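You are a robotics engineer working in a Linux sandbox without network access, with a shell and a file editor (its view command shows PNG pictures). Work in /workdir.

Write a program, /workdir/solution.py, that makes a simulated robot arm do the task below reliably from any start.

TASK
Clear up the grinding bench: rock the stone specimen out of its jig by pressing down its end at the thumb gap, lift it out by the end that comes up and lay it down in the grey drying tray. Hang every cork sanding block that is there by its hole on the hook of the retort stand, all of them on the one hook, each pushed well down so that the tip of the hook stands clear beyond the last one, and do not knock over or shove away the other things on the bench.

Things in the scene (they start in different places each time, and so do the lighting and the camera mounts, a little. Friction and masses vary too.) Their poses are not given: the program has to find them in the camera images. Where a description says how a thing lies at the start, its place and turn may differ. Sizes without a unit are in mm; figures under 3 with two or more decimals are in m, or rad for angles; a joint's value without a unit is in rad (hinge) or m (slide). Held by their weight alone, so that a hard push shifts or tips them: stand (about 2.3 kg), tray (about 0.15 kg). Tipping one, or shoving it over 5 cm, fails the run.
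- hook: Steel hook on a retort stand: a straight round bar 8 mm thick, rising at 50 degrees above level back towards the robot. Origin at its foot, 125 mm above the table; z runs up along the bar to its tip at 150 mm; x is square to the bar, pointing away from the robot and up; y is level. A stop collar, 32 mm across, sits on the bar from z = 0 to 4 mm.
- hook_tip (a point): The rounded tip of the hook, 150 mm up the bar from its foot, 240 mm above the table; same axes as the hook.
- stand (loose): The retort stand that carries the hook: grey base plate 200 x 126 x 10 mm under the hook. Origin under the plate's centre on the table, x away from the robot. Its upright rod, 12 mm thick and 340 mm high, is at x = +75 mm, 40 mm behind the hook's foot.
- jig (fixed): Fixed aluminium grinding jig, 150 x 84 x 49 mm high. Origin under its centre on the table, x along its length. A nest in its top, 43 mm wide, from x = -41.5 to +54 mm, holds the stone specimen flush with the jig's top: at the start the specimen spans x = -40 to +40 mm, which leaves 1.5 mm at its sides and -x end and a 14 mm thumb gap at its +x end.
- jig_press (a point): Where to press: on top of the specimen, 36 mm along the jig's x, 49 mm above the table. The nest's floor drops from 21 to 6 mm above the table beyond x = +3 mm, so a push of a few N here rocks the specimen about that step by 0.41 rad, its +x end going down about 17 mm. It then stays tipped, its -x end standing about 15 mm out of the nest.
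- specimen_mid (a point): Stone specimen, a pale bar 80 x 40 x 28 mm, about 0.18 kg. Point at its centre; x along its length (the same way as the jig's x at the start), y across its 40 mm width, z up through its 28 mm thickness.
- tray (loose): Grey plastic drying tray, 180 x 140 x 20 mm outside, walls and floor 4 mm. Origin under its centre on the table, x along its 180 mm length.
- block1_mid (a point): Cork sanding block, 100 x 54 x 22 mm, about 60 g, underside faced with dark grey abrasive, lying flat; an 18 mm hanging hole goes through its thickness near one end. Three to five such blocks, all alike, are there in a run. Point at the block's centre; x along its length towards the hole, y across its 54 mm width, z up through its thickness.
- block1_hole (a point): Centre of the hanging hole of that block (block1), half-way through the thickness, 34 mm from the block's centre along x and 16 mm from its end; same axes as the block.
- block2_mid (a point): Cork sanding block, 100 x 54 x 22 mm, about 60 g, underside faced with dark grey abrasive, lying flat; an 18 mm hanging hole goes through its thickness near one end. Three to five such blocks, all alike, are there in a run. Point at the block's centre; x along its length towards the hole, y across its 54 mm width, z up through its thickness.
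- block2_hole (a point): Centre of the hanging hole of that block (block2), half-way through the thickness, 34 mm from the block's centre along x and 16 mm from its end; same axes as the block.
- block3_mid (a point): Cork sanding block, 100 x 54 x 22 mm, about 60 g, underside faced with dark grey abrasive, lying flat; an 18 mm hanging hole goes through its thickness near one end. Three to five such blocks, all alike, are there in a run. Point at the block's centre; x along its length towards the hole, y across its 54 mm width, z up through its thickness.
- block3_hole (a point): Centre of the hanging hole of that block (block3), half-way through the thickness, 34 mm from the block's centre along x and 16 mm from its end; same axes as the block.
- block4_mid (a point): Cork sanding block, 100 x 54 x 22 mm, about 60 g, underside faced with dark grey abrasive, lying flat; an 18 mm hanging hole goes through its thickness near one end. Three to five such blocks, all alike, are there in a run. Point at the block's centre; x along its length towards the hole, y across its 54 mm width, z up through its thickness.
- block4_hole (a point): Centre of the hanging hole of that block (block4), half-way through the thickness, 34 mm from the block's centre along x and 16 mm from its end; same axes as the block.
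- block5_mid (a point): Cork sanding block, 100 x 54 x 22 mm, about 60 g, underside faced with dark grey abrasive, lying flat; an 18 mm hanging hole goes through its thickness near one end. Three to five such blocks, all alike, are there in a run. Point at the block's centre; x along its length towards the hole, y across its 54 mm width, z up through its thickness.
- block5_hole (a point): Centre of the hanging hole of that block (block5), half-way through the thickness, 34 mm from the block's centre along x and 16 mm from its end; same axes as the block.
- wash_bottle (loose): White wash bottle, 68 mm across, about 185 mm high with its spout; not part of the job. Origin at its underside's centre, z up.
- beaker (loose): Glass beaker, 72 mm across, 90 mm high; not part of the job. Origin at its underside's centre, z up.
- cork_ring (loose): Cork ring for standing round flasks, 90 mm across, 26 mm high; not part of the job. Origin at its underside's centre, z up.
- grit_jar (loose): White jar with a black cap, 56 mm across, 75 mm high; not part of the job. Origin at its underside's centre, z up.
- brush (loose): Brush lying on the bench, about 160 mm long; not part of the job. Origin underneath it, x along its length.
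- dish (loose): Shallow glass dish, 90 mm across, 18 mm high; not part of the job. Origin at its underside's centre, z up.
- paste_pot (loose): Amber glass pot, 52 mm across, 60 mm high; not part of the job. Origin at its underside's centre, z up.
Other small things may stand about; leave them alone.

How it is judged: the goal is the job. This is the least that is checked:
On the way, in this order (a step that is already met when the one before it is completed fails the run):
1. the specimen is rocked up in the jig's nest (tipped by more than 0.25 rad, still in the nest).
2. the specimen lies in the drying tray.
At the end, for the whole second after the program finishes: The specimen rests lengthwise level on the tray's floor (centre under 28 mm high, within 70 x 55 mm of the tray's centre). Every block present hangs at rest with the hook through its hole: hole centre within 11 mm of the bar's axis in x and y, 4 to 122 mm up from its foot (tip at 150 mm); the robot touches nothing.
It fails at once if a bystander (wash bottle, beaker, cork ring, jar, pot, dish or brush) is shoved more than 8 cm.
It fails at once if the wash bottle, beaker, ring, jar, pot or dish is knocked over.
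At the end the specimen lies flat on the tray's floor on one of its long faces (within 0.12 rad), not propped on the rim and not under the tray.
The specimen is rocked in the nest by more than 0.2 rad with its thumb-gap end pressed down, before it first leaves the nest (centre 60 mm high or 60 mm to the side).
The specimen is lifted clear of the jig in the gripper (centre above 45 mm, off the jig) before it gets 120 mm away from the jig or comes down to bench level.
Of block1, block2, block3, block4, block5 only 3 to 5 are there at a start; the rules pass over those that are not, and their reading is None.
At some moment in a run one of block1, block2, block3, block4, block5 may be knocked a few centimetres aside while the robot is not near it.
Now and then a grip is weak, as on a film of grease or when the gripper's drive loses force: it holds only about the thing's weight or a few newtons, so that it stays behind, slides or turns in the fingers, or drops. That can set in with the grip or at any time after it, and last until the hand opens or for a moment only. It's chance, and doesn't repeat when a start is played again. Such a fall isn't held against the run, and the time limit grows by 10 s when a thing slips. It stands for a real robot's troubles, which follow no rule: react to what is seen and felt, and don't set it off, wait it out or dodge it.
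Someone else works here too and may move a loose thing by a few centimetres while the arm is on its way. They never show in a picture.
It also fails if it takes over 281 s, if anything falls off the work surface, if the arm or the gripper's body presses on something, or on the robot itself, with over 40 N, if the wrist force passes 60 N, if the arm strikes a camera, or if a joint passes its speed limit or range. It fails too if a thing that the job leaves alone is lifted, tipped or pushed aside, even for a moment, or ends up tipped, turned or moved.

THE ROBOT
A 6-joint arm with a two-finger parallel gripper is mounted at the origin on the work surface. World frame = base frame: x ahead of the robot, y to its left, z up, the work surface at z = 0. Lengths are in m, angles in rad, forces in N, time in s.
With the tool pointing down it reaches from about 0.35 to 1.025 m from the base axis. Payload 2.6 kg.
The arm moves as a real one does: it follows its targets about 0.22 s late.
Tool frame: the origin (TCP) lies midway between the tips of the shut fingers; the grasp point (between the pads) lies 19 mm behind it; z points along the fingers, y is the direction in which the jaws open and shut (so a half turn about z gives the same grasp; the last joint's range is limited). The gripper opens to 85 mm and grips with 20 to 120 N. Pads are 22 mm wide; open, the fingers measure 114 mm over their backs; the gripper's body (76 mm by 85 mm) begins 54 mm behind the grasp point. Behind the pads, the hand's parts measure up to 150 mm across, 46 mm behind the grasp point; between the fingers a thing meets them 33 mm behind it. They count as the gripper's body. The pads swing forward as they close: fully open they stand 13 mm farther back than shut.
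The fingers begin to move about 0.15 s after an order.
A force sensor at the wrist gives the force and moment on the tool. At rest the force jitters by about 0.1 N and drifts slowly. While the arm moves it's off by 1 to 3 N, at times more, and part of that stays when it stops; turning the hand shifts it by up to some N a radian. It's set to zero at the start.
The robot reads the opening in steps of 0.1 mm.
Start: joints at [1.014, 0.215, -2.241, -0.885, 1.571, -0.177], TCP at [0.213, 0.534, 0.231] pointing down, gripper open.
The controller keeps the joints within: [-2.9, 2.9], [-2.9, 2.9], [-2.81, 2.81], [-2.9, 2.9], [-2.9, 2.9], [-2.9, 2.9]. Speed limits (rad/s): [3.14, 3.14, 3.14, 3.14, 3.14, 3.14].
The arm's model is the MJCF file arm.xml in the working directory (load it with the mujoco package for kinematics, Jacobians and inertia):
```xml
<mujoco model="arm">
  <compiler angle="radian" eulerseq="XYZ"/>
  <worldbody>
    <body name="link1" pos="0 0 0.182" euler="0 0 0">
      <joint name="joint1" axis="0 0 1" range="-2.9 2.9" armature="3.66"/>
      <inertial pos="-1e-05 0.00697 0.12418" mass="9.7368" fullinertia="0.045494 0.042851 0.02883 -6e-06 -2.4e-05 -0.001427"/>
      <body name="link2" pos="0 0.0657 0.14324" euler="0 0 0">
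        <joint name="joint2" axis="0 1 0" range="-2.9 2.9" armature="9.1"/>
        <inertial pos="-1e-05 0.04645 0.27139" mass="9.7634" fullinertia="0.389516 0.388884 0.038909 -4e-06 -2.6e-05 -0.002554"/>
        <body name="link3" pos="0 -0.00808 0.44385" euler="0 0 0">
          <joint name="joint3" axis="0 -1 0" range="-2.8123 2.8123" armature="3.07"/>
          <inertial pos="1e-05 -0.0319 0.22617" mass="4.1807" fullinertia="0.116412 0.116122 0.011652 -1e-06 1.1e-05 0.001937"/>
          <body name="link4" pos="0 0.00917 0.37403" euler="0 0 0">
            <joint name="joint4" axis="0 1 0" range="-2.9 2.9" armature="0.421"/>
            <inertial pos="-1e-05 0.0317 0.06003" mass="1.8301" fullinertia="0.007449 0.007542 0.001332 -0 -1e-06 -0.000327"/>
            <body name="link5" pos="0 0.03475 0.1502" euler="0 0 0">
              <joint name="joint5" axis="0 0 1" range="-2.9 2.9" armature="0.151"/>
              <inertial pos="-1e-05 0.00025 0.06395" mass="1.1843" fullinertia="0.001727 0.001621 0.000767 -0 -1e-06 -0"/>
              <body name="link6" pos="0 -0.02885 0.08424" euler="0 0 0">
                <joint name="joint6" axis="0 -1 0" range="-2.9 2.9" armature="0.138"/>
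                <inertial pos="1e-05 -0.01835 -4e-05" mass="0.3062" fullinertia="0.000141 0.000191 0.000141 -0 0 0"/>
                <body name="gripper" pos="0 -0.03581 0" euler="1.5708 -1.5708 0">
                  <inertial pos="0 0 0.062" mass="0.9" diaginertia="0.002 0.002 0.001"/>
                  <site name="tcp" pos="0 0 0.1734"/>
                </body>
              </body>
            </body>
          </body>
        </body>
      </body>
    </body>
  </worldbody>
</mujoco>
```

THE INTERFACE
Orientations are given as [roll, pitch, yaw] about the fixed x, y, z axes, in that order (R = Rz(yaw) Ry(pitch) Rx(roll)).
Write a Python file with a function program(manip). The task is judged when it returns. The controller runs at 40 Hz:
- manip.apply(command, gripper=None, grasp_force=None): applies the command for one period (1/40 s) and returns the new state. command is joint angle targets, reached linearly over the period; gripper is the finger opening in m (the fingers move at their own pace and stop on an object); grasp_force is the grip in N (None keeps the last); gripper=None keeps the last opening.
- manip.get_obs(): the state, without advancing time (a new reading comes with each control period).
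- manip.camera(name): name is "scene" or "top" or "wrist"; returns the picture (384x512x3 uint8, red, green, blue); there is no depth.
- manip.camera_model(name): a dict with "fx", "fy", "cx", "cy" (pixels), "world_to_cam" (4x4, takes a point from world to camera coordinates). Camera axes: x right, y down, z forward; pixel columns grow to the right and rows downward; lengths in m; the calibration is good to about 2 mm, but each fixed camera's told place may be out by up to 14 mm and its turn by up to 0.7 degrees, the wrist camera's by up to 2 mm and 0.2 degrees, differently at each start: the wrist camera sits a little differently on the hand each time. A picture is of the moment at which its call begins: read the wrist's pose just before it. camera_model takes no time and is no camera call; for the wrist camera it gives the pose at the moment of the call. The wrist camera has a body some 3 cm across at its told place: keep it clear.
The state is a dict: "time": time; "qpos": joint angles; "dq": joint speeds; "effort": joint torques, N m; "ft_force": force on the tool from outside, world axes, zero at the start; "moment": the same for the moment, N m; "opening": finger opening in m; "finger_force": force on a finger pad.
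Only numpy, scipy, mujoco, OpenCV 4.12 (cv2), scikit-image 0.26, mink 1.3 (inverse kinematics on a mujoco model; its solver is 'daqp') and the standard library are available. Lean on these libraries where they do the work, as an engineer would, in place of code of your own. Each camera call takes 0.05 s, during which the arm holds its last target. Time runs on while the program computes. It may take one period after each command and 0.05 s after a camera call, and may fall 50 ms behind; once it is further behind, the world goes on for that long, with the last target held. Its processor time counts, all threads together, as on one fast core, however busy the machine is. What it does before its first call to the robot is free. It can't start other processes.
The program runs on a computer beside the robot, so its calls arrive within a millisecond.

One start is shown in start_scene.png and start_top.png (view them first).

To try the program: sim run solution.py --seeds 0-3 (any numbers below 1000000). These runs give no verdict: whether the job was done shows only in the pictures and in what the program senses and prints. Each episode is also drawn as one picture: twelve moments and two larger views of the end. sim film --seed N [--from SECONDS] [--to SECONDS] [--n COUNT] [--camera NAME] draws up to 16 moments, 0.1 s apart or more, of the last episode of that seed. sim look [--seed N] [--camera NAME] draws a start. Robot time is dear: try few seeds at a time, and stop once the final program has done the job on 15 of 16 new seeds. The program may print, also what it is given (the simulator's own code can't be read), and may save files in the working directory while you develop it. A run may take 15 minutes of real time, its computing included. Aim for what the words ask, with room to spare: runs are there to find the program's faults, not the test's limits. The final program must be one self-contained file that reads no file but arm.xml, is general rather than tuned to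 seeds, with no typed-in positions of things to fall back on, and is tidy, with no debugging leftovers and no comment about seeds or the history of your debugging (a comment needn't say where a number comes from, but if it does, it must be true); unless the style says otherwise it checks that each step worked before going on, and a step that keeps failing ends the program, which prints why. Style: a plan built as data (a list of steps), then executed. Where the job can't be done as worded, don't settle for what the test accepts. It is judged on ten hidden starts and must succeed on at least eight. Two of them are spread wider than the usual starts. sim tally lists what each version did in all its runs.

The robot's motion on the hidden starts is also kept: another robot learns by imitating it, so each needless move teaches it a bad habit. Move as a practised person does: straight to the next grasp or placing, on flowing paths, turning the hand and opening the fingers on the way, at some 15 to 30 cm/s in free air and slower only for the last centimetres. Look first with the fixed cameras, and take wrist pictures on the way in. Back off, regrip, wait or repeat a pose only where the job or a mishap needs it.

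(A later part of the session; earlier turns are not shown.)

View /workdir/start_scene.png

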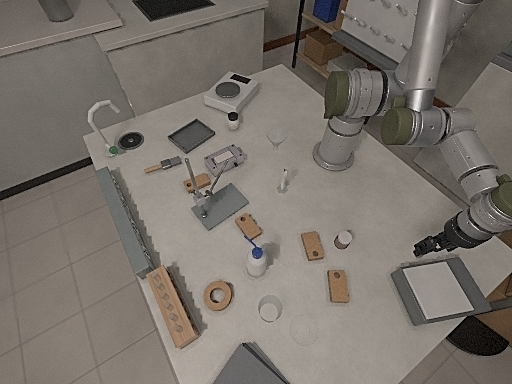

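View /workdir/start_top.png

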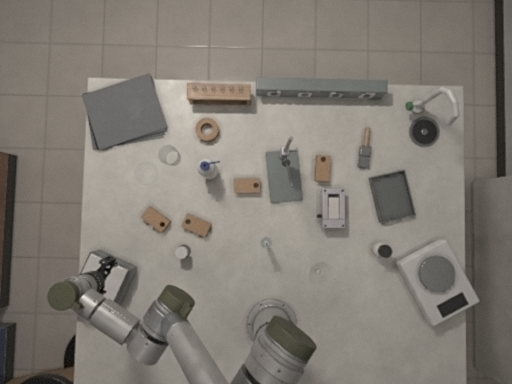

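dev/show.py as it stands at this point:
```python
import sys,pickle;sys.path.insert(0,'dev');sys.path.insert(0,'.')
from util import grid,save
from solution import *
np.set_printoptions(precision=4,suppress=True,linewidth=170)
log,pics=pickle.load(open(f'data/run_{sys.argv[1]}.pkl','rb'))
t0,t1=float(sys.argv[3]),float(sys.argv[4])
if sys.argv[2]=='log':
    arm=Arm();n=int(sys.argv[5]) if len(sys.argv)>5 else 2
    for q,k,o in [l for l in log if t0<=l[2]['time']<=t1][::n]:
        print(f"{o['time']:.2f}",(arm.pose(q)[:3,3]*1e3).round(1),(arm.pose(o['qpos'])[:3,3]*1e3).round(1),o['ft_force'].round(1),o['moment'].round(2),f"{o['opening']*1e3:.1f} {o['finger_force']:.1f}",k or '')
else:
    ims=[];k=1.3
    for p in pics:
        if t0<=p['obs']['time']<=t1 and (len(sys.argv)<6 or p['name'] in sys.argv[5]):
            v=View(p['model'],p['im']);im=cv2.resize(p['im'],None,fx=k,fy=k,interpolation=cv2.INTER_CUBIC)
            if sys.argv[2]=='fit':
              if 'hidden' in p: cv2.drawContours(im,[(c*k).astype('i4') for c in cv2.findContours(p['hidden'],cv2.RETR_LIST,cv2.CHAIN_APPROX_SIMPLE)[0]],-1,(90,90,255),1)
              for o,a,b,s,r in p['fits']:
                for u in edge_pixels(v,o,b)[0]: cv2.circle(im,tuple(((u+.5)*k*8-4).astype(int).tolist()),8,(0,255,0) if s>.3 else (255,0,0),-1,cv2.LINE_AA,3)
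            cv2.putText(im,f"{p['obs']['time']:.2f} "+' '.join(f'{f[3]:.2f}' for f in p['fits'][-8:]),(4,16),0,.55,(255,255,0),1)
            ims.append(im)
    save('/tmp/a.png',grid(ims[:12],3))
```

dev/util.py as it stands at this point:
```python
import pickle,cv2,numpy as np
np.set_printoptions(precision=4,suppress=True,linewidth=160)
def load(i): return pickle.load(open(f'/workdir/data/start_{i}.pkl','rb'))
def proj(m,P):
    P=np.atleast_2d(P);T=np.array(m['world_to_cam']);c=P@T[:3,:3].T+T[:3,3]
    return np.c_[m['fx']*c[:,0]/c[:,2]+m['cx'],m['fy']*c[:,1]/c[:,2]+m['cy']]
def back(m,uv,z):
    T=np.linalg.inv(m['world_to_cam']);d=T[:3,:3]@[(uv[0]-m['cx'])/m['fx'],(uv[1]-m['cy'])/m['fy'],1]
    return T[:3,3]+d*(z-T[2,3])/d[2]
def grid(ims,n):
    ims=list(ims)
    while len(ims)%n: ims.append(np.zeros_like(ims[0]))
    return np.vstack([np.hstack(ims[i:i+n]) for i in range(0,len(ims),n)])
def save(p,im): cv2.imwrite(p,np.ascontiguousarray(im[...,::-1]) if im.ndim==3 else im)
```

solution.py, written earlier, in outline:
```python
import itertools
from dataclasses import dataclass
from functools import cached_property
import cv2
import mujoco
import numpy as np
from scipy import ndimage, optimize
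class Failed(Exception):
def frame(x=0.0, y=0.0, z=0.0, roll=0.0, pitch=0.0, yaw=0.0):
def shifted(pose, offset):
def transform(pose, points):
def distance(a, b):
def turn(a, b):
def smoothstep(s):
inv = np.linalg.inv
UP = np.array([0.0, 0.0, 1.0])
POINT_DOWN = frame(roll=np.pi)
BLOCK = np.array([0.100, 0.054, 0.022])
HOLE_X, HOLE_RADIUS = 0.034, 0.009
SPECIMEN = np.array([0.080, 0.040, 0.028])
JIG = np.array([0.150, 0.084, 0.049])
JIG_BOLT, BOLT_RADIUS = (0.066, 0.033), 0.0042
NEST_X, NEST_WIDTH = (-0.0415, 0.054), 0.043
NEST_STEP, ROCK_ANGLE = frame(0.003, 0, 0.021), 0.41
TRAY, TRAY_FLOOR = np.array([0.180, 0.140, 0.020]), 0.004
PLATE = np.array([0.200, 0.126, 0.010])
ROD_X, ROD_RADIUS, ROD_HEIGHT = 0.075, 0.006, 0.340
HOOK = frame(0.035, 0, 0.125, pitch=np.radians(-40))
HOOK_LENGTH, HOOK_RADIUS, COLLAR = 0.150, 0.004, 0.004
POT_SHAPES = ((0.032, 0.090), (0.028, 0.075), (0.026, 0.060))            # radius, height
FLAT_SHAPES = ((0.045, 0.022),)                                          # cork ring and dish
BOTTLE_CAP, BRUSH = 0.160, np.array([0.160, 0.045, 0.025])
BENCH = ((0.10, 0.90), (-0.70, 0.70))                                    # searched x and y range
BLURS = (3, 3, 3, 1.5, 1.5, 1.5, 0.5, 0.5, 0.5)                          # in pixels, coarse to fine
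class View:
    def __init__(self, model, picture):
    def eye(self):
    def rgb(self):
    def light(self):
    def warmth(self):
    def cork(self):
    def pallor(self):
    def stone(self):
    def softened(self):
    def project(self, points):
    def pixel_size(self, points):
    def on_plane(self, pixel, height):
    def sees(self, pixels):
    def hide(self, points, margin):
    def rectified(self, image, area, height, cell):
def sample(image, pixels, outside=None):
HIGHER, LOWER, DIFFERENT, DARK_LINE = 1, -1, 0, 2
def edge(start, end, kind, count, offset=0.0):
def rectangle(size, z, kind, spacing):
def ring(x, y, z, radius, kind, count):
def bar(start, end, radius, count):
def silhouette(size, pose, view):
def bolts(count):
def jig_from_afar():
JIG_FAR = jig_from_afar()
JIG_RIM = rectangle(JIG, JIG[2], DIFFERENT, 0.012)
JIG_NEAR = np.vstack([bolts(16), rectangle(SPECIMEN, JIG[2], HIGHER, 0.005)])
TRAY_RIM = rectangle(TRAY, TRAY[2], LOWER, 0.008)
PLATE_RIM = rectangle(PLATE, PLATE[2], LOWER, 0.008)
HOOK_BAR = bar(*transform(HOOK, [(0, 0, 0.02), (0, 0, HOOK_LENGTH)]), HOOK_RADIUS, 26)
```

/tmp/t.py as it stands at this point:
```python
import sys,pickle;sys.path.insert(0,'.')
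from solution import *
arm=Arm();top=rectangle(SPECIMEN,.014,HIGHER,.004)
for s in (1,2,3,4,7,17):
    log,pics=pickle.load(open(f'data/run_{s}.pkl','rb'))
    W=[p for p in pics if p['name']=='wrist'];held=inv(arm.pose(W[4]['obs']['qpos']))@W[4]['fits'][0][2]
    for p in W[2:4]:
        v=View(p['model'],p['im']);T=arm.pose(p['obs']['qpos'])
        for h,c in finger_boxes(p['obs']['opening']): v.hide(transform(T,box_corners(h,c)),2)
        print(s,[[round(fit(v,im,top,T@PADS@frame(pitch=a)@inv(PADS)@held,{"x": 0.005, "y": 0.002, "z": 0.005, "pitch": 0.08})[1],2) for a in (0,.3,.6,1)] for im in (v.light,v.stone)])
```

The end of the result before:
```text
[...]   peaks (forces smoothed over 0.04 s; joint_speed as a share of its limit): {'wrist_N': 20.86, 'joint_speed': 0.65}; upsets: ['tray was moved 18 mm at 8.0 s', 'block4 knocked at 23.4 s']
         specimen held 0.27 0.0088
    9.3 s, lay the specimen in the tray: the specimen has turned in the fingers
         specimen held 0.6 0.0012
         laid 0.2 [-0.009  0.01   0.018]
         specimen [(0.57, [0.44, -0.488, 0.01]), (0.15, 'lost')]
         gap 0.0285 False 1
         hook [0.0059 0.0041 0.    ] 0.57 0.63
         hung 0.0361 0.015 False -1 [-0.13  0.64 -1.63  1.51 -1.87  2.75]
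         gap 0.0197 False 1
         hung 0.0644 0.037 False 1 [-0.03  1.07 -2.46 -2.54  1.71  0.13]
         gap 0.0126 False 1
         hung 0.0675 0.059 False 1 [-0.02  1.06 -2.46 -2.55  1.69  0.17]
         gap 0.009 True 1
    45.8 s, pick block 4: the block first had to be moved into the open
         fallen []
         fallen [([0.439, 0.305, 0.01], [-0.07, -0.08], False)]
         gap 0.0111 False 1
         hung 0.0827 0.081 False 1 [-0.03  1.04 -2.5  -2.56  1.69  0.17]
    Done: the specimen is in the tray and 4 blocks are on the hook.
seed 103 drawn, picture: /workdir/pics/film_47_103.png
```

```bash
cd /workdir && export OMP_NUM_THREADS=1 OPENBLAS_NUM_THREADS=1 && python dev/show.py 102 fit 0 5; cp /tmp/a.png /tmp/b.png; python dev/show.py 102 log 2.2 4.1 2;  python dev/show.py 103 fit 7 15 wrist; python dev/show.py 103 log 7.5 12.5 6
```

View /tmp/b.png

View /tmp/a.png

```text
2.22 [205.1 570.  108. ] [205.9 564.5 147.6] [ 0.5  0.4 -0.7] [-0.    0.01 -0.  ] 0.0 0.0 
2.32 [205.1 570.   99. ] [206.5 567.8 129.6] [0.3 0.1 0. ] [ 0.03 -0.01 -0.  ] 0.0 0.0 
2.37 [205.1 570.   91.5] [206.7 568.4 121.3] [ 1.  -0.2 -1.6] [ 0.01 -0.   -0.  ] 0.0 0.0 
2.42 [205.1 570.   86. ] [206.9 569.1 114.5] [-0.  -0.7 -0.8] [-0.02  0.01  0.  ] 0.0 0.0 
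2.47 [205.1 570.   82.5] [207.4 570.3 109. ] [0.6 0.8 0.6] [ 0.03 -0.01 -0.01] 0.0 0.0 
2.52 [205.1 570.   81.1] [207.4 570.4 102.5] [0.1 0.5 0.2] [ 0.01 -0.    0.  ] 0.0 0.0 
2.57 [205.1 570.   81.1] [207.2 570.   96.1] [ 0.6  0.1 -0.8] [-0.01  0.    0.  ] 0.0 0.0 
2.62 [205.1 570.   81.1] [207.1 569.8  91.3] [ 0.7 -0.4 -0.5] [-0.02 -0.   -0.01] 0.0 0.0 
2.67 [205.1 570.   81.1] [206.9 569.8  87.9] [ 0.9  0.3 -0.3] [-0.01 -0.01 -0.  ] 0.0 0.0 
2.72 [205.1 570.   81.1] [206.5 569.9  85.7] [ 0.1  0.2 -0.8] [-0.01 -0.    0.  ] 0.0 0.0 
2.77 [205.1 570.   81.1] [206.6 570.2  85.3] [-2.7 -8.7 10.8] [-1.8   0.61 -0.01] 0.0 5.9 
2.82 [205.1 570.   81.1] [206.6 570.3  85.3] [ -5.8 -17.8  24.2] [-3.72  1.23 -0.01] 0.0 11.8 
2.87 [205.1 570.   81.1] [206.6 570.4  85.3] [ -7.3 -20.8  29.2] [-4.4   1.53 -0.01] 0.0 14.6 
2.92 [205.1 570.   81.1] [206.6 570.4  85.2] [ -7.6 -22.6  31.1] [-4.8   1.61 -0.02] 0.0 15.4 
2.97 [205.1 570.   81.1] [206.6 570.4  85.2] [ -8.1 -23.9  32.5] [-5.04  1.74 -0.01] 0.0 16.1 
3.02 [205.1 570.   81.1] [206.6 570.4  85.2] [ -8.3 -24.5  33.2] [-5.19  1.77 -0.01] 0.0 16.5 
3.07 [205.1 570.   81.1] [206.6 570.4  85.2] [ -8.6 -24.8  33.7] [-5.28  1.82 -0.02] 0.0 16.7 
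3.12 [205.1 570.   81.1] [206.6 570.4  85.2] [ -8.8 -25.2  34.1] [-5.34  1.83 -0.01] 0.0 16.9 
3.17 [205.1 570.   81.1] [206.6 570.4  85.2] [ -8.5 -25.4  34.3] [-5.37  1.85 -0.02] 0.0 17.0 {'gripper': 0.0}
3.27 [206.6 570.4  85.2] [206.6 570.4  85.2] [ -8.7 -25.6  34.6] [-5.41  1.86 -0.02] 0.0 17.1 
3.37 [206.5 570.   85.9] [206.6 570.4  85.2] [ -8.3 -24.2  33.9] [-5.11  1.76 -0.02] 0.0 16.8 
3.42 [206.6 570.4  85.2] [206.6 570.4  85.2] [ -8.1 -22.6  32.9] [-4.76  1.69 -0.01] 0.0 16.3 {'gripper': 0.0}
3.52 [206.3 569.5  86.5] [206.6 570.4  85.2] [ -7.2 -20.5  30.7] [-4.36  1.6  -0.01] 0.0 15.2 
3.57 [205.7 567.6  89.2] [206.6 570.3  85.3] [ -7.1 -19.3  30.4] [-4.13  1.52 -0.01] 0.0 15.0 
3.62 [204.7 564.8  93.2] [206.6 570.3  85.3] [ -3.5 -12.3  21.4] [-2.65  0.8  -0.02] 0.0 10.4 
3.67 [203.6 561.6  97.7] [206.4 570.   85.4] [2.4 1.3 2. ] [ 0.14 -0.29 -0.  ] 0.0 0.5 
3.72 [205.9 569.3  85.5] [205.2 568.4  86. ] [ 0.   0.1 -1.1] [-0.02  0.03  0.  ] 0.0 0.0 
3.77 [206.1 569.8  84.9] [204.1 566.9  88.9] [ 0.  -0.3  0.3] [-0.06  0.04  0.  ] 0.0 0.0 
3.82 [206.6 571.1  83.2] [204.2 567.7  91.7] [-0.1  0.1  2.3] [-0.01  0.04  0.  ] 0.0 0.0 
3.92 [207.5 573.5  79.8] [204.  566.2  87.9] [ 0.4 -0.9 -0.4] [-0.1   0.01 -0.  ] 0.0 0.0 
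3.97 [208.7 576.7  75.5] [204.2 567.7  86.8] [0.3 0.5 0.5] [0.   0.04 0.  ] 0.0 0.0 
4.02 [209.9 579.9  71.1] [205.4 569.2  85.2] [-24.1 -41.8  59.8] [-9.64  5.7  -0.  ] 0.1 28.1 
7.50 [ 500.5 -228.4  177.3] [ 516.6 -187.   138.8] [-0.1  1.1 -1.2] [ 0.09  0.04 -0.02] 36.8 80.2 
7.65 [ 483.5 -268.1  190.9] [ 506.7 -217.4  168.2] [-0.2 -0.9 -0. ] [-0.06  0.11 -0.03] 36.8 80.2 
7.80 [ 466.  -308.9  198.4] [ 490.4 -254.1  185.2] [ 0.1 -0.6  0.2] [-0.1   0.21 -0.03] 36.8 80.2 
7.95 [ 448.2 -350.3  200.7] [ 471.8 -292.4  193.1] [-0.3 -0.2 -1. ] [-0.13  0.31 -0.02] 36.8 80.2 
8.10 [ 430.5 -391.5  197.5] [ 455.2 -333.9  201.7] [ 0.3 -2.2  0.7] [-0.18  0.23 -0.06] 36.8 80.2 
8.25 [ 413.3 -431.7  186.9] [ 435.6 -372.1  198.1] [-1.  -1.  -1.4] [-0.13  0.46 -0.02] 36.8 80.2 
8.45 [ 398.5 -466.3  163. ] [ 413.  -425.6  186. ] [-0.8 -2.6 -0.3] [-0.25  0.49 -0.09] 36.8 80.2 
8.60 [ 393.1 -480.7  130.6] [ 401.5 -453.6  170.6] [-0.6 -1.   0.9] [-0.15  0.46 -0.06] 36.8 80.2 
8.80 [ 391.1 -487.7  105.7] [ 391.9 -474.7  133.8] [-0.4 -0.8 -3. ] [-0.15  0.58 -0.04] 36.8 80.2 
8.95 [ 390.2 -491.3   95.3] [ 389.8 -482.2  114.4] [-1.  -0.6 -0.9] [-0.13  0.51 -0.04] 36.8 80.2 
9.10 [ 390.2 -491.3   95.3] [ 388.8 -486.9  100.6] [-0.3 -0.5 -2.1] [-0.11  0.54 -0.03] 36.8 80.2 
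9.25 [ 390.2 -491.3   95.3] [ 389.6 -489.9   97.2] [-0.2 -0.3 -1.4] [-0.1   0.52 -0.03] 36.8 80.2 
9.45 [ 390.1 -491.4   96.7] [ 390.1 -490.9   96. ] [-0.9 -0.4 -1.8] [-0.09  0.53 -0.02] 36.8 80.2 
9.60 [ 390.8 -492.9  112.7] [ 390.1 -491.2   96. ] [-0.7 -0.2 -1.9] [-0.08  0.52 -0.03] 36.8 80.2 
9.75 [ 393.7 -498.2  137.2] [ 390.1 -491.4  105. ] [-0.6  0.  -2.6] [-0.07  0.57 -0.02] 36.8 80.2 
9.95 [ 393.3 -498.5  127.9] [ 393.4 -499.7  128.2] [-0.3 -0.9  0.6] [-0.14  0.43 -0.08] 36.8 80.3 {'gripper': 0.056}
10.10 [ 393.3 -498.5  127.9] [ 393.6 -499.7  127.6] [-0.1 -1.1  0.4] [-0.12  0.42 -0.05] 39.2 19.5 
10.30 [ 393.3 -498.5  127.9] [ 393.2 -499.4  126.9] [-0.4 -0.6 -0.2] [-0.07  0.38 -0.02] 56.0 0.0 
10.45 [ 393.3 -498.5  127.9] [ 393.2 -499.4  127.1] [-0.5 -1.   0. ] [-0.08  0.35 -0.05] 68.9 0.0 
10.65 [ 391.4 -497.4  132.7] [ 392.8 -498.5  126.6] [-0.9 -0.6 -0.6] [-0.07  0.4  -0.05] 85.0 0.0 
10.80 [ 384.6 -493.6  150.4] [ 389.5 -496.   128.8] [-1.9 -0.1 -1.5] [-0.05  0.41 -0.03] 85.0 0.0 
10.95 [ 372.8 -487.1  181.6] [ 383.7 -492.4  140. ] [-0.9 -1.1 -0.7] [-0.09  0.29 -0.04] 85.0 0.0 
11.10 [ 366.4 -483.6  197.8] [ 377.4 -488.3  167. ] [ 0.6 -0.8  0.8] [-0.06  0.06 -0.04] 85.0 0.0 
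11.25 [ 365.4 -483.1  200.6] [ 370.8 -484.1  189.4] [-0.3 -0.9  0.8] [-0.01  0.03 -0.02] 85.0 0.0 
11.40 [ 365.6 -483.3  200. ] [ 366.2 -482.2  197.2] [-0.5 -0.1  0.2] [-0.02  0.04 -0.03] 85.0 0.0 
11.55 [ 365.6 -483.3  200. ] [ 365.1 -482.5  198.1] [-0.6 -0.7 -0.1] [-0.03  0.04 -0.04] 85.0 0.0 
12.22 [ 366.1 -482.8  200.1] [ 365.6 -483.2  199.9] [-0.5 -0.6  0. ] [-0.04  0.03 -0.04] 85.0 0.0 
12.37 [ 375.5 -474.   201.2] [ 366.  -482.9  200.1] [-0.9 -0.8  0. ] [-0.04  0.04 -0.02] 85.0 0.0
```

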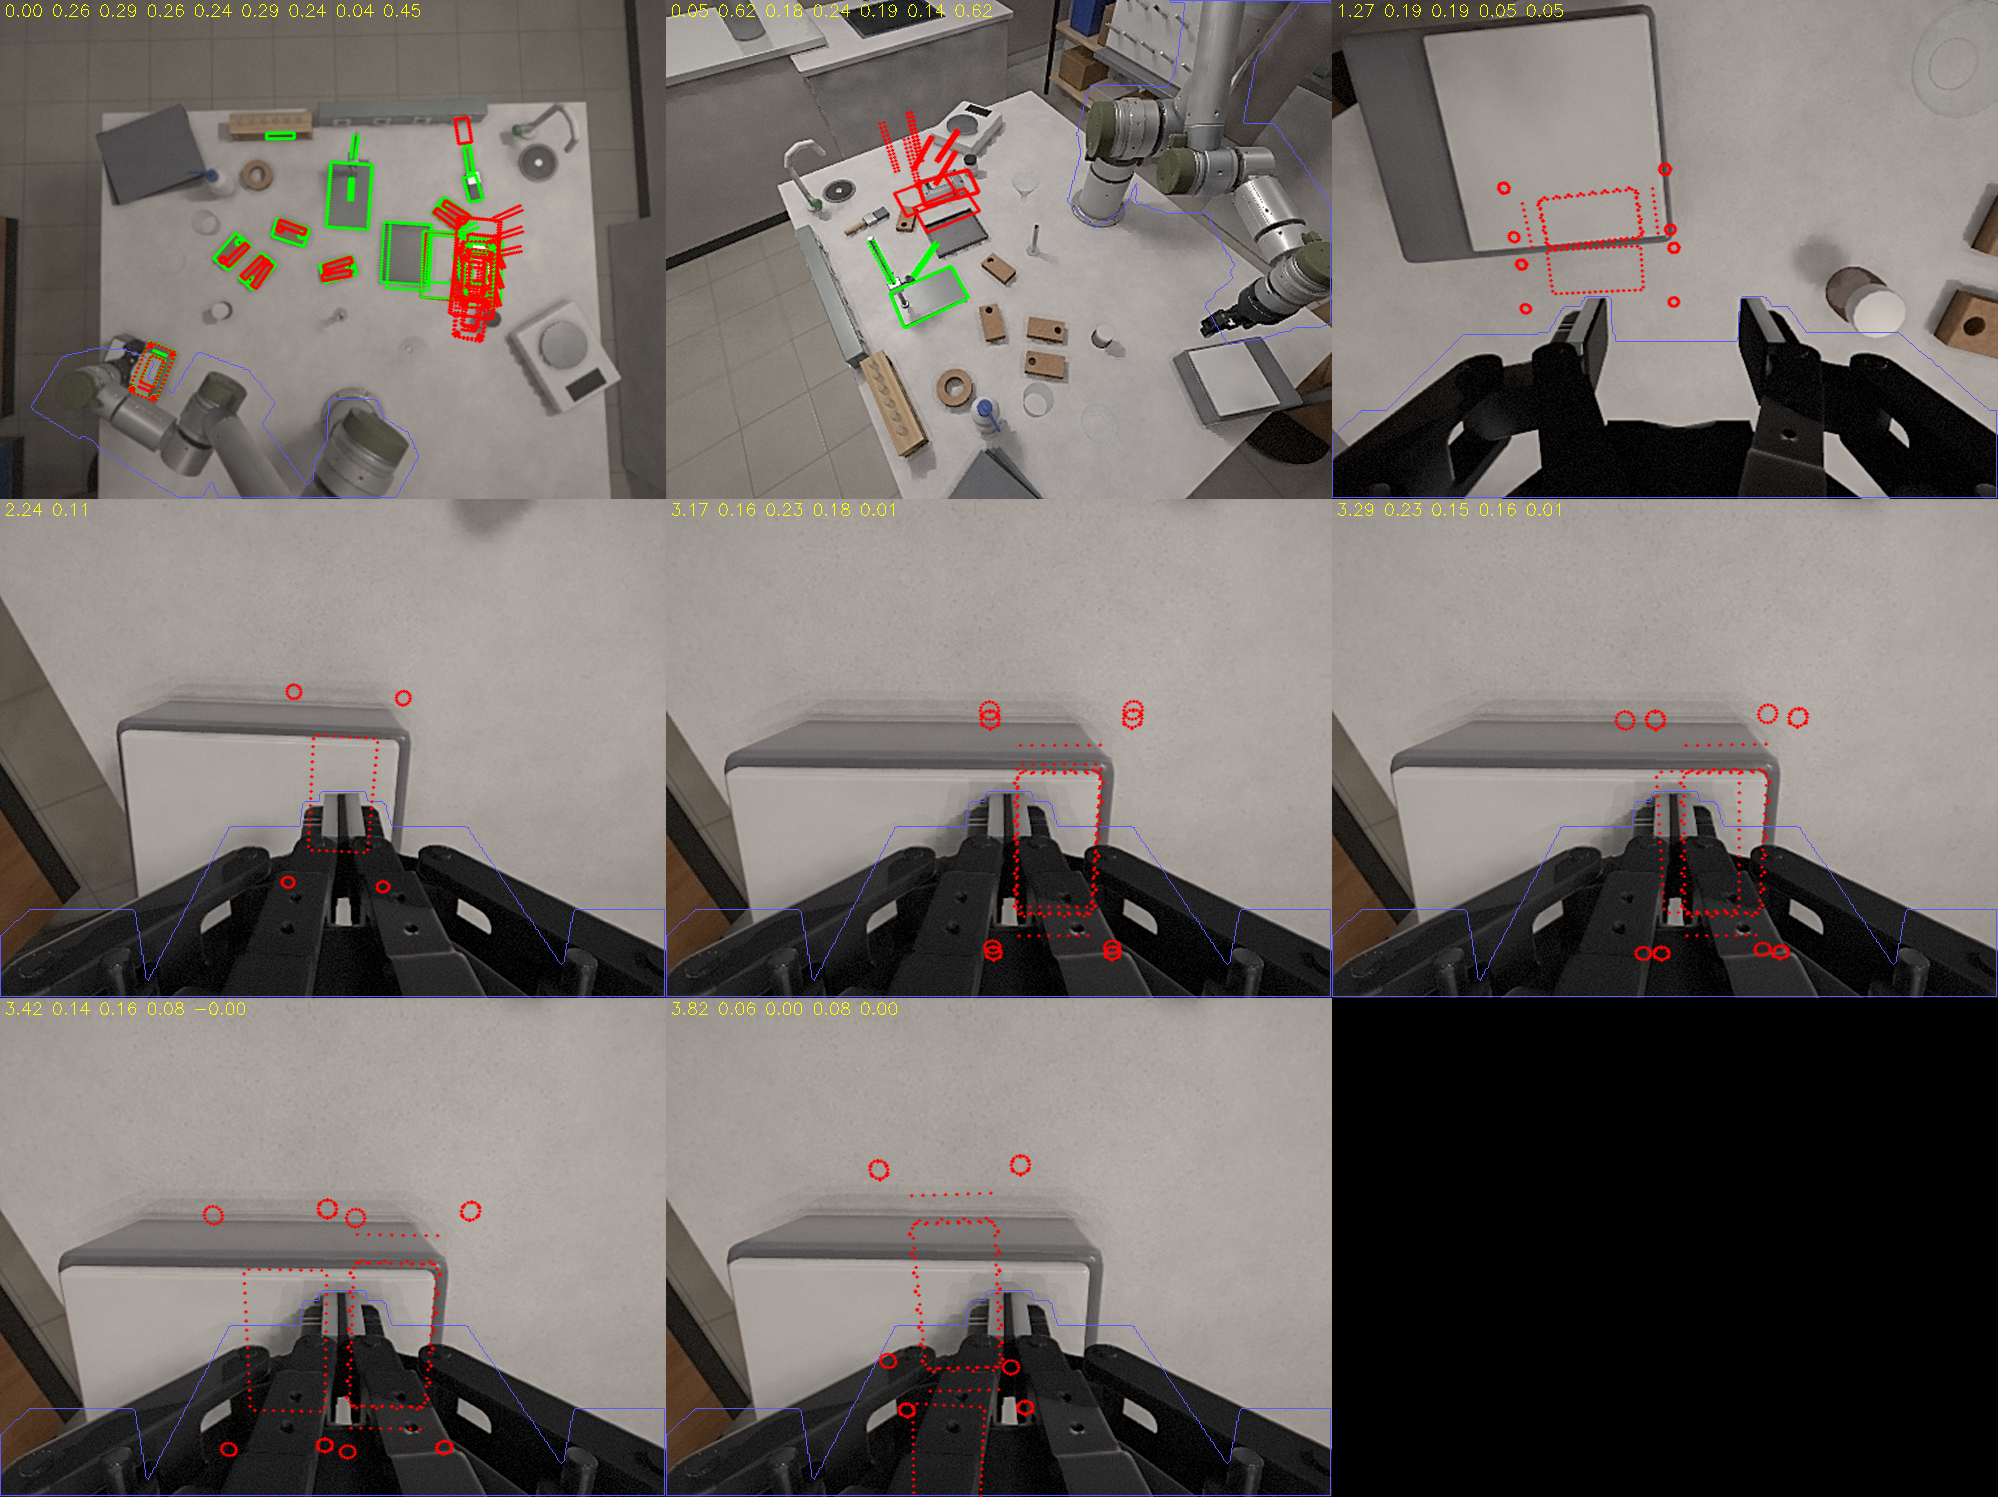

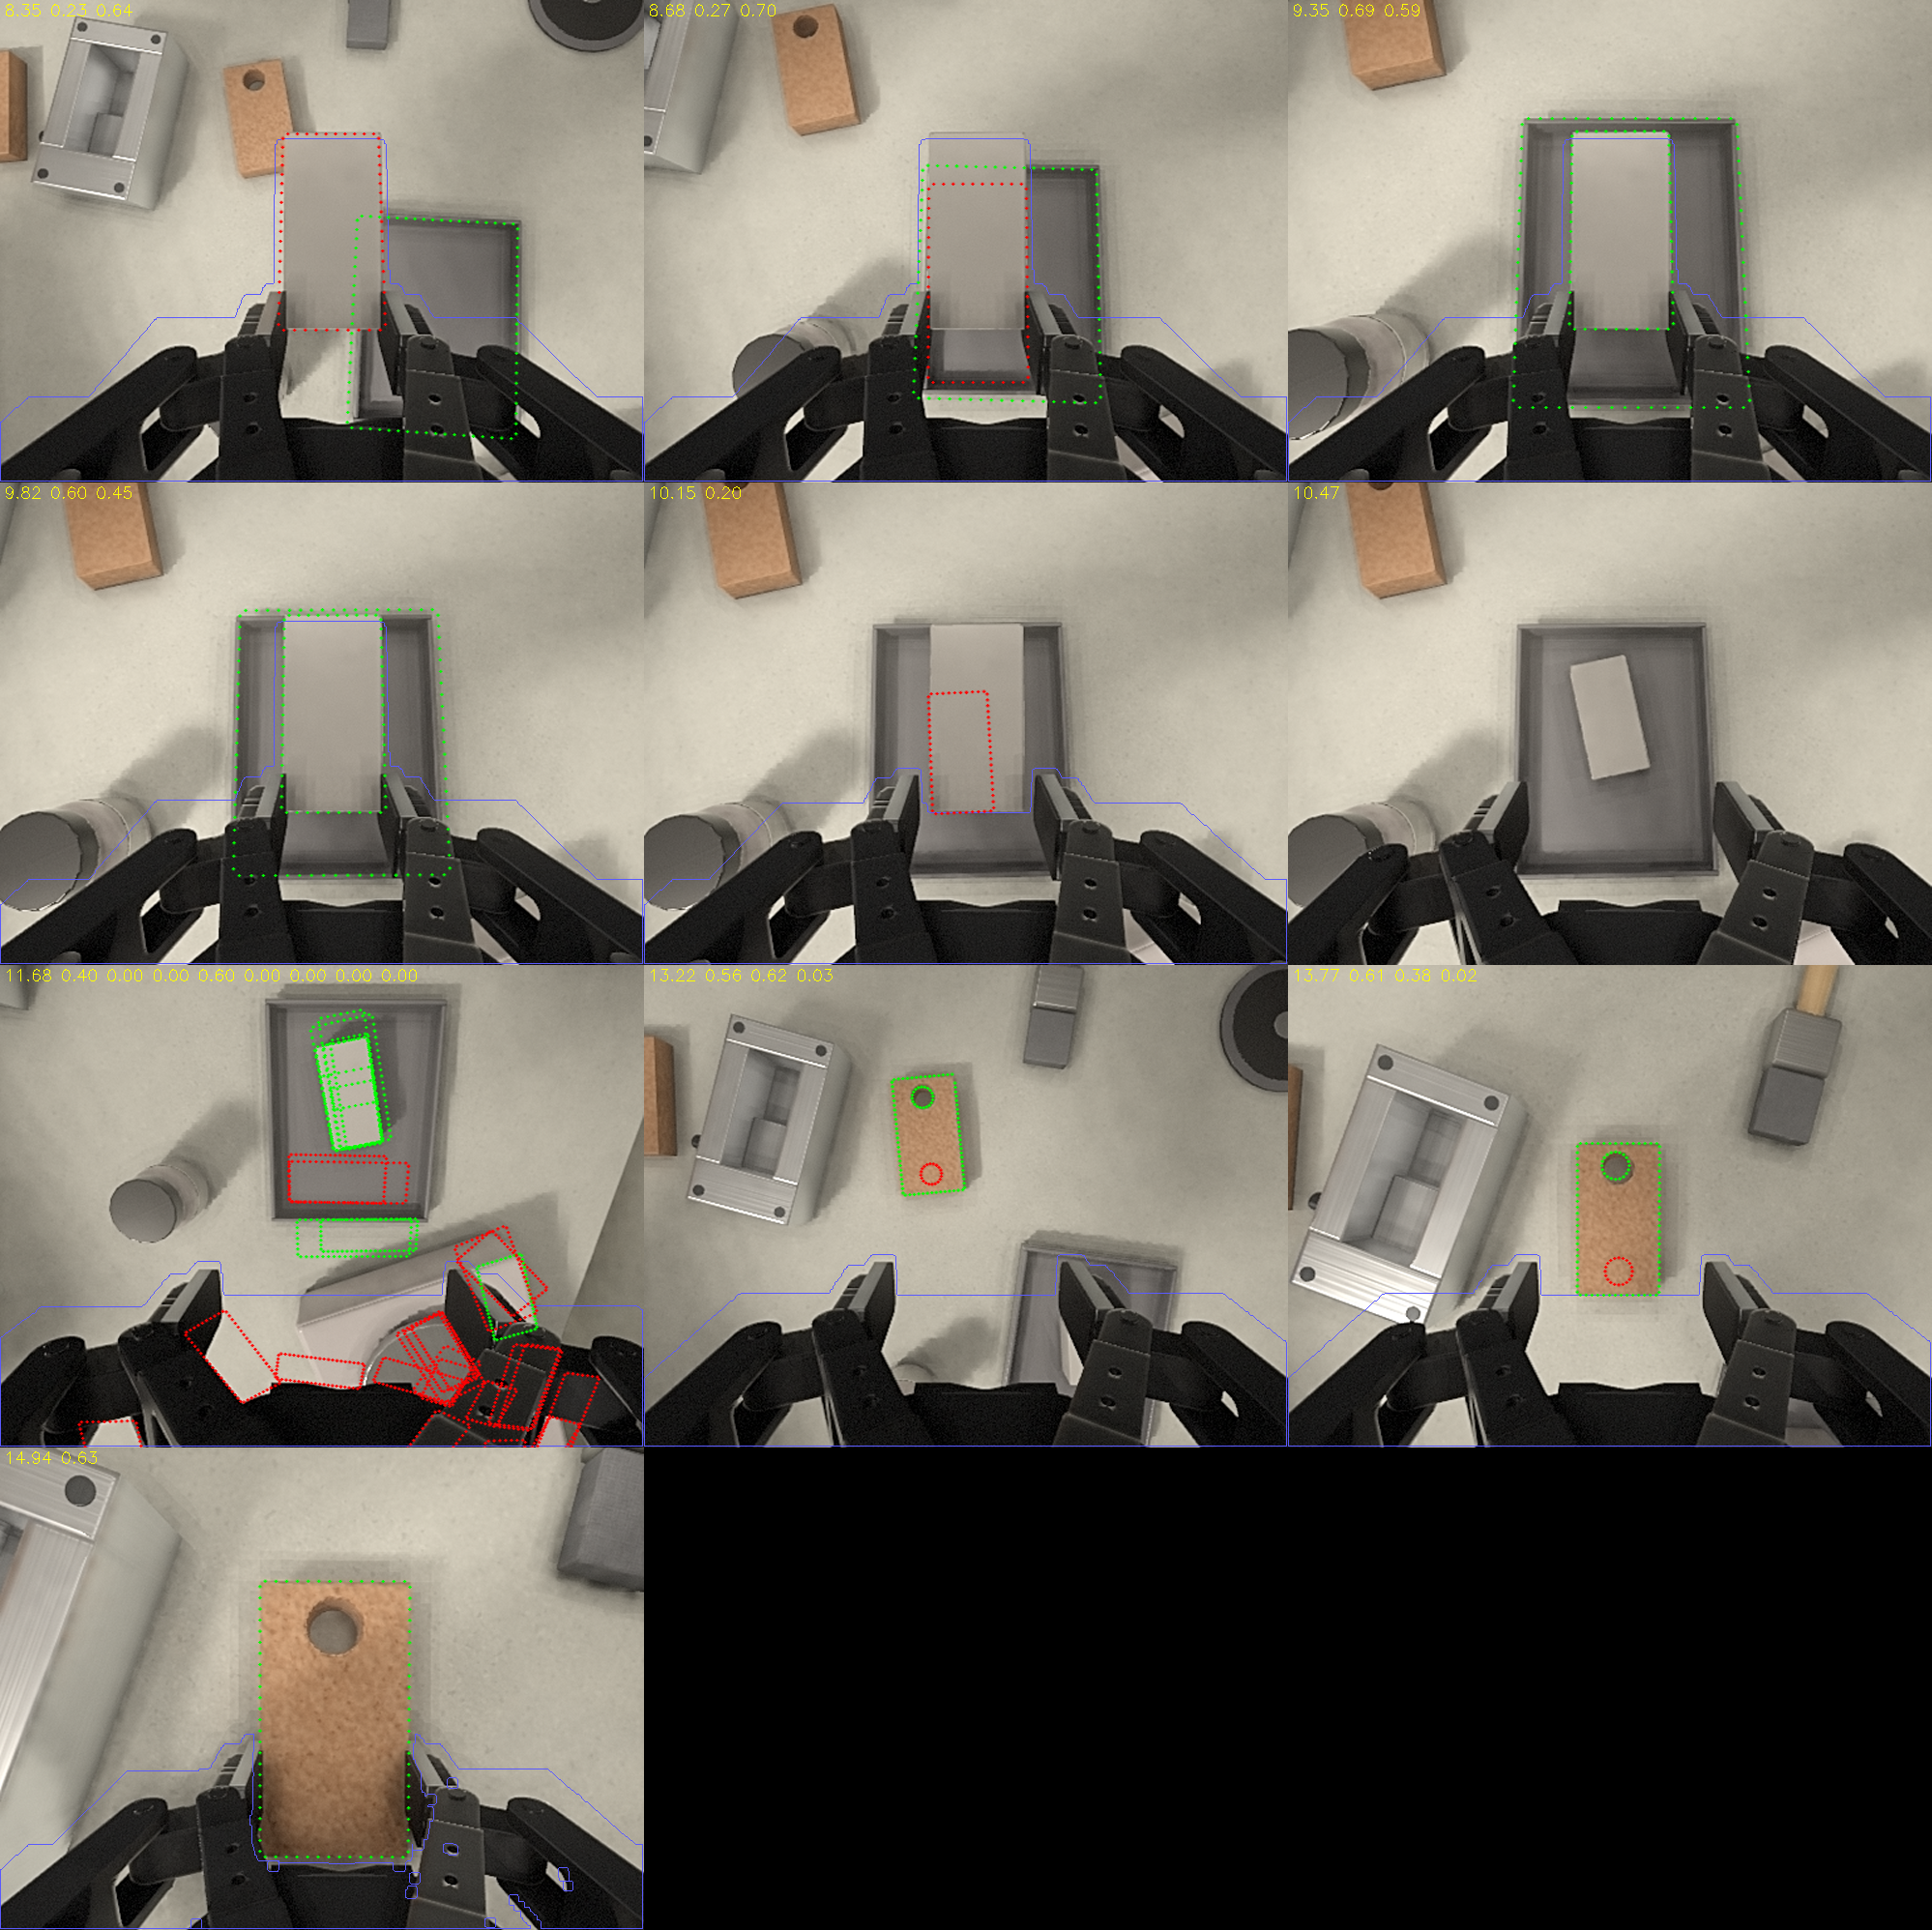

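```bash
cd /workdir && export OMP_NUM_THREADS=1 OPENBLAS_NUM_THREADS=1 && cat > dev/starts.py <<'E'
import sys,pickle,glob,re;sys.path.insert(0,'dev');sys.path.insert(0,'.')
from util import *
from solution import *
arm=Arm();Q0=[1.014, 0.215, -2.241, -0.885, 1.571, -0.177]
def starts():
    for i in range(24):
        d=load(i);yield i,d['top'],d['scene']
    for f in sorted(glob.glob('data/run_*.pkl')):
        m=re.match(r'data/run_(\d{3,6}).pkl',f)
        if m:
            p=pickle.load(open(f,'rb'))[1];yield int(m[1]),(p[0]['model'],p[0]['im']),(p[1]['model'],p[1]['im'])
def views():
    for i,a,b in starts():
        v,w=View(*a),View(*b);arm.hide_in(v,Q0);arm.hide_in(w,Q0);yield i,v,w
E
cat > /tmp/t.py <<'E'
import sys;sys.path.insert(0,'dev')
from starts import *
for i,top,scene in views():
    T=find_tray(top);S,off=find_stand(top,scene,[T])
    yaws = np.radians(np.arange(0, 360, 8))
    bright = rectangle(JIG, JIG[2], HIGHER, 0.006)
    spots = search(top, top.light, JIG_FAR, yaws, 4) + search(top, top.light, bright, yaws[:23], 2)
    outline = np.vstack([JIG_FAR, JIG_RIM]);R=[]
    for pose,_ in spots:
        if min(distance(pose,T),distance(pose,S))<.1: continue
        for yaw in (0,np.pi):
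            p,s=fit(top, top.light, outline, pose @ frame(yaw=yaw), {**FLAT, "x": 0.014})
            vis=top.sees(edge_pixels(top,outline,p)[0]).mean()
            s2=fit(scene,scene.light,outline,shifted(p,off),{'x':.012,'y':.012})[1]
            R.append((s,vis,s2,p))
    R.sort(key=lambda r:-(r[0]*r[1]+r[2]));b=R[0]
    flip=[r for r in R if distance(r[3],b[3])<.03 and turn(r[3],b[3])>2][:1];far=[r for r in R if distance(r[3],b[3])>.03][:2]
    f=lambda r:f'{r[0]:.2f} {r[1]:.2f} {r[2]:.2f}'
    ts=[round(s,2) for p,s in search(top, top.light, TRAY_RIM, np.radians(np.arange(0, 180, 6)), 3)]
    print(i,b[3][:2,3].round(2),round(np.arctan2(b[3][1,0],b[3][0,0]),2),f(b),'| flip',*map(f,flip),'| far',*[f(r)+';' for r in far],'| tray',ts)
import numpy as np
for s in (1,3,4,7,17,100,101,103):
    log,_=pickle.load(open(f'data/run_{s}.pkl','rb'))
    F=np.array([o['ft_force'] for _,_,o in log]);P=np.array([arm.pose(o['qpos'])[:3,3] for _,_,o in log]);r=F[0].copy();D=[]
    for f in F: r+=.03*(f-r);D.append(f[2]-r[2])
    D=np.array(D);free=(P[:,2]>.08)&(np.array([o['finger_force']<1 for _,_,o in log])|(P[:,2]>.24))
    print(s,np.sort(D[free])[-3:],np.sort(np.minimum(D[1:],D[:-1])[free[1:]])[-3:])
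E
python /tmp/t.py
```

```text
0 [ 0.57 -0.39] 0.11 0.47 1.00 0.39 | flip 0.37 1.00 0.35 | far 0.20 1.00 0.24; 0.48 0.59 0.13; | tray [0.67, 0.52, 0.39]
1 [ 0.54 -0.33] 0.37 0.44 1.00 0.42 | flip 0.34 1.00 0.37 | far 0.20 1.00 0.33; 0.23 1.00 0.17; | tray [0.72, 0.59, 0.32]
2 [ 0.48 -0.48] -0.25 0.38 1.00 0.44 | flip 0.32 1.00 0.42 | far 0.35 0.73 0.14; 0.21 1.00 0.18; | tray [0.73, 0.61, 0.46]
3 [ 0.5  -0.42] -0.11 0.47 1.00 0.42 | flip 0.38 1.00 0.37 | far 0.24 1.00 0.24; 0.19 1.00 0.24; | tray [0.59, 0.39, 0.34]
4 [ 0.51 -0.37] -0.42 0.54 1.00 0.45 | flip 0.44 1.00 0.38 | far 0.19 1.00 0.23; 0.15 1.00 0.22; | tray [0.74, 0.31, 0.29]
5 [ 0.38 -0.23] -0.82 0.53 1.00 0.55 | flip 0.42 1.00 0.46 | far 0.25 1.00 0.28; 0.29 1.00 0.11; | tray [0.73, 0.66, 0.43]
6 [ 0.35 -0.31] -0.28 0.48 1.00 0.43 | flip 0.38 1.00 0.36 | far 0.27 1.00 0.20; 0.39 0.47 0.25; | tray [0.65, 0.34, 0.23]
7 [ 0.57 -0.37] 0.38 0.46 1.00 0.42 | flip 0.34 1.00 0.38 | far 0.42 0.52 0.11; 0.22 1.00 0.09; | tray [0.71, 0.27, 0.26]
8 [ 0.57 -0.19] -0.17 0.51 1.00 0.52 | flip 0.41 1.00 0.38 | far 0.46 0.57 0.21; 0.23 1.00 0.24; | tray [0.69, 0.42, 0.36]
9 [ 0.5  -0.19] 0.5 0.49 1.00 0.58 | flip 0.38 1.00 0.41 | far 0.23 1.00 0.22; 0.18 1.00 0.20; | tray [0.68, 0.65, 0.38]
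10 [ 0.54 -0.29] 0.28 0.49 1.00 0.38 | flip 0.34 1.00 0.30 | far 0.20 1.00 0.23; 0.16 1.00 0.17; | tray [0.67, 0.54, 0.3]
11 [ 0.39 -0.44] -0.51 0.48 1.00 0.41 | flip 0.40 1.00 0.38 | far 0.23 1.00 0.34; 0.43 0.54 0.24; | tray [0.75, 0.42, 0.28]
12 [ 0.58 -0.33] -0.07 0.38 1.00 0.36 | flip 0.22 1.00 0.26 | far 0.49 0.48 0.22; 0.16 1.00 0.29; | tray [0.7, 0.35, 0.33]
13 [ 0.61 -0.34] -0.29 0.48 1.00 0.49 | flip 0.39 1.00 0.42 | far 0.39 0.62 0.20; 0.18 1.00 0.18; | tray [0.7, 0.61, 0.25]
14 [ 0.44 -0.22] -0.28 0.50 1.00 0.44 | flip 0.30 1.00 0.36 | far 0.23 1.00 0.25; 0.50 0.45 0.19; | tray [0.71, 0.25, 0.23]
15 [ 0.53 -0.19] 0.26 0.41 1.00 0.57 | flip 0.25 1.00 0.44 | far 0.22 1.00 0.24; 0.24 1.00 0.14; | tray [0.71, 0.31, 0.27]
16 [ 0.46 -0.37] 0.37 0.51 1.00 0.42 | flip 0.33 1.00 0.31 | far 0.24 1.00 0.29; 0.24 1.00 0.27; | tray [0.68, 0.38, 0.34]
17 [ 0.49 -0.39] -0.27 0.40 1.00 0.48 | flip 0.33 1.00 0.41 | far 0.13 1.00 0.25; 0.42 0.31 0.25; | tray [0.71, 0.64, 0.39]
18 [ 0.5  -0.23] 0.39 0.54 1.00 0.36 | flip 0.40 1.00 0.33 | far 0.24 1.00 0.31; 0.18 1.00 0.31; | tray [0.7, 0.3, 0.26]
19 [ 0.45 -0.19] -0.36 0.43 1.00 0.52 | flip 0.27 1.00 0.29 | far 0.21 1.00 0.24; 0.33 0.74 0.18; | tray [0.68, 0.39, 0.33]
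20 [ 0.41 -0.15] -0.02 0.54 1.00 0.55 | flip 0.40 1.00 0.37 | far 0.19 1.00 0.22; 0.35 0.76 0.13; | tray [0.63, 0.4, 0.33]
21 [ 0.48 -0.44] -0.37 0.52 1.00 0.44 | flip 0.42 1.00 0.37 | far 0.48 0.48 0.25; 0.24 1.00 0.22; | tray [0.72, 0.3, 0.28]
22 [ 0.39 -0.28] -0.11 0.50 1.00 0.41 | flip 0.37 1.00 0.32 | far 0.23 1.00 0.25; 0.24 1.00 0.21; | tray [0.73, 0.39, 0.39]
23 [ 0.42 -0.47] -0.5 0.48 1.00 0.42 | flip 0.38 1.00 0.33 | far 0.26 1.00 0.18; 0.26 1.00 0.12; | tray [0.67, 0.29, 0.28]
100 [ 0.52 -0.16] 0.73 0.43 1.00 0.58 | flip 0.31 1.00 0.43 | far 0.38 0.57 0.19; 0.31 0.50 0.17; | tray [0.66, 0.43, 0.34]
101 [ 0.46 -0.45] -0.21 0.54 1.00 0.45 | flip 0.41 1.00 0.35 | far 0.37 0.64 0.22; 0.24 1.00 0.20; | tray [0.72, 0.36, 0.34]
102 [ 0.45 -0.37] -0.11 0.37 1.00 0.52 | flip 0.23 1.00 0.29 | far 0.22 1.00 0.50; 0.24 1.00 0.24; | tray [0.68, 0.35, 0.3]
103 [ 0.54 -0.15] 0.01 0.50 1.00 0.50 | flip 0.36 1.00 0.44 | far 0.43 0.53 0.19; 0.21 1.00 0.17; | tray [0.68, 0.34, 0.25]
1 [2.623  2.6925 3.3029] [1.8969 1.9893 2.0359]
3 [2.3107 2.8165 3.061 ] [1.7834 2.011  2.8165]
4 [2.2535 2.3214 2.4089] [2.0675 2.1527 2.1897]
7 [2.5458 2.8125 3.3483] [1.8052 1.9221 2.5458]
17 [2.5181 2.5743 2.6521] [1.937  2.0075 2.5743]
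100 [2.0871 2.1824 3.87  ] [1.6079 1.6615 2.0849]
101 [2.4236 2.4556 2.7468] [1.9742 2.0705 2.1098]
103 [2.4893 2.6225 2.8726] [2.0809 2.4893 2.6225]
```

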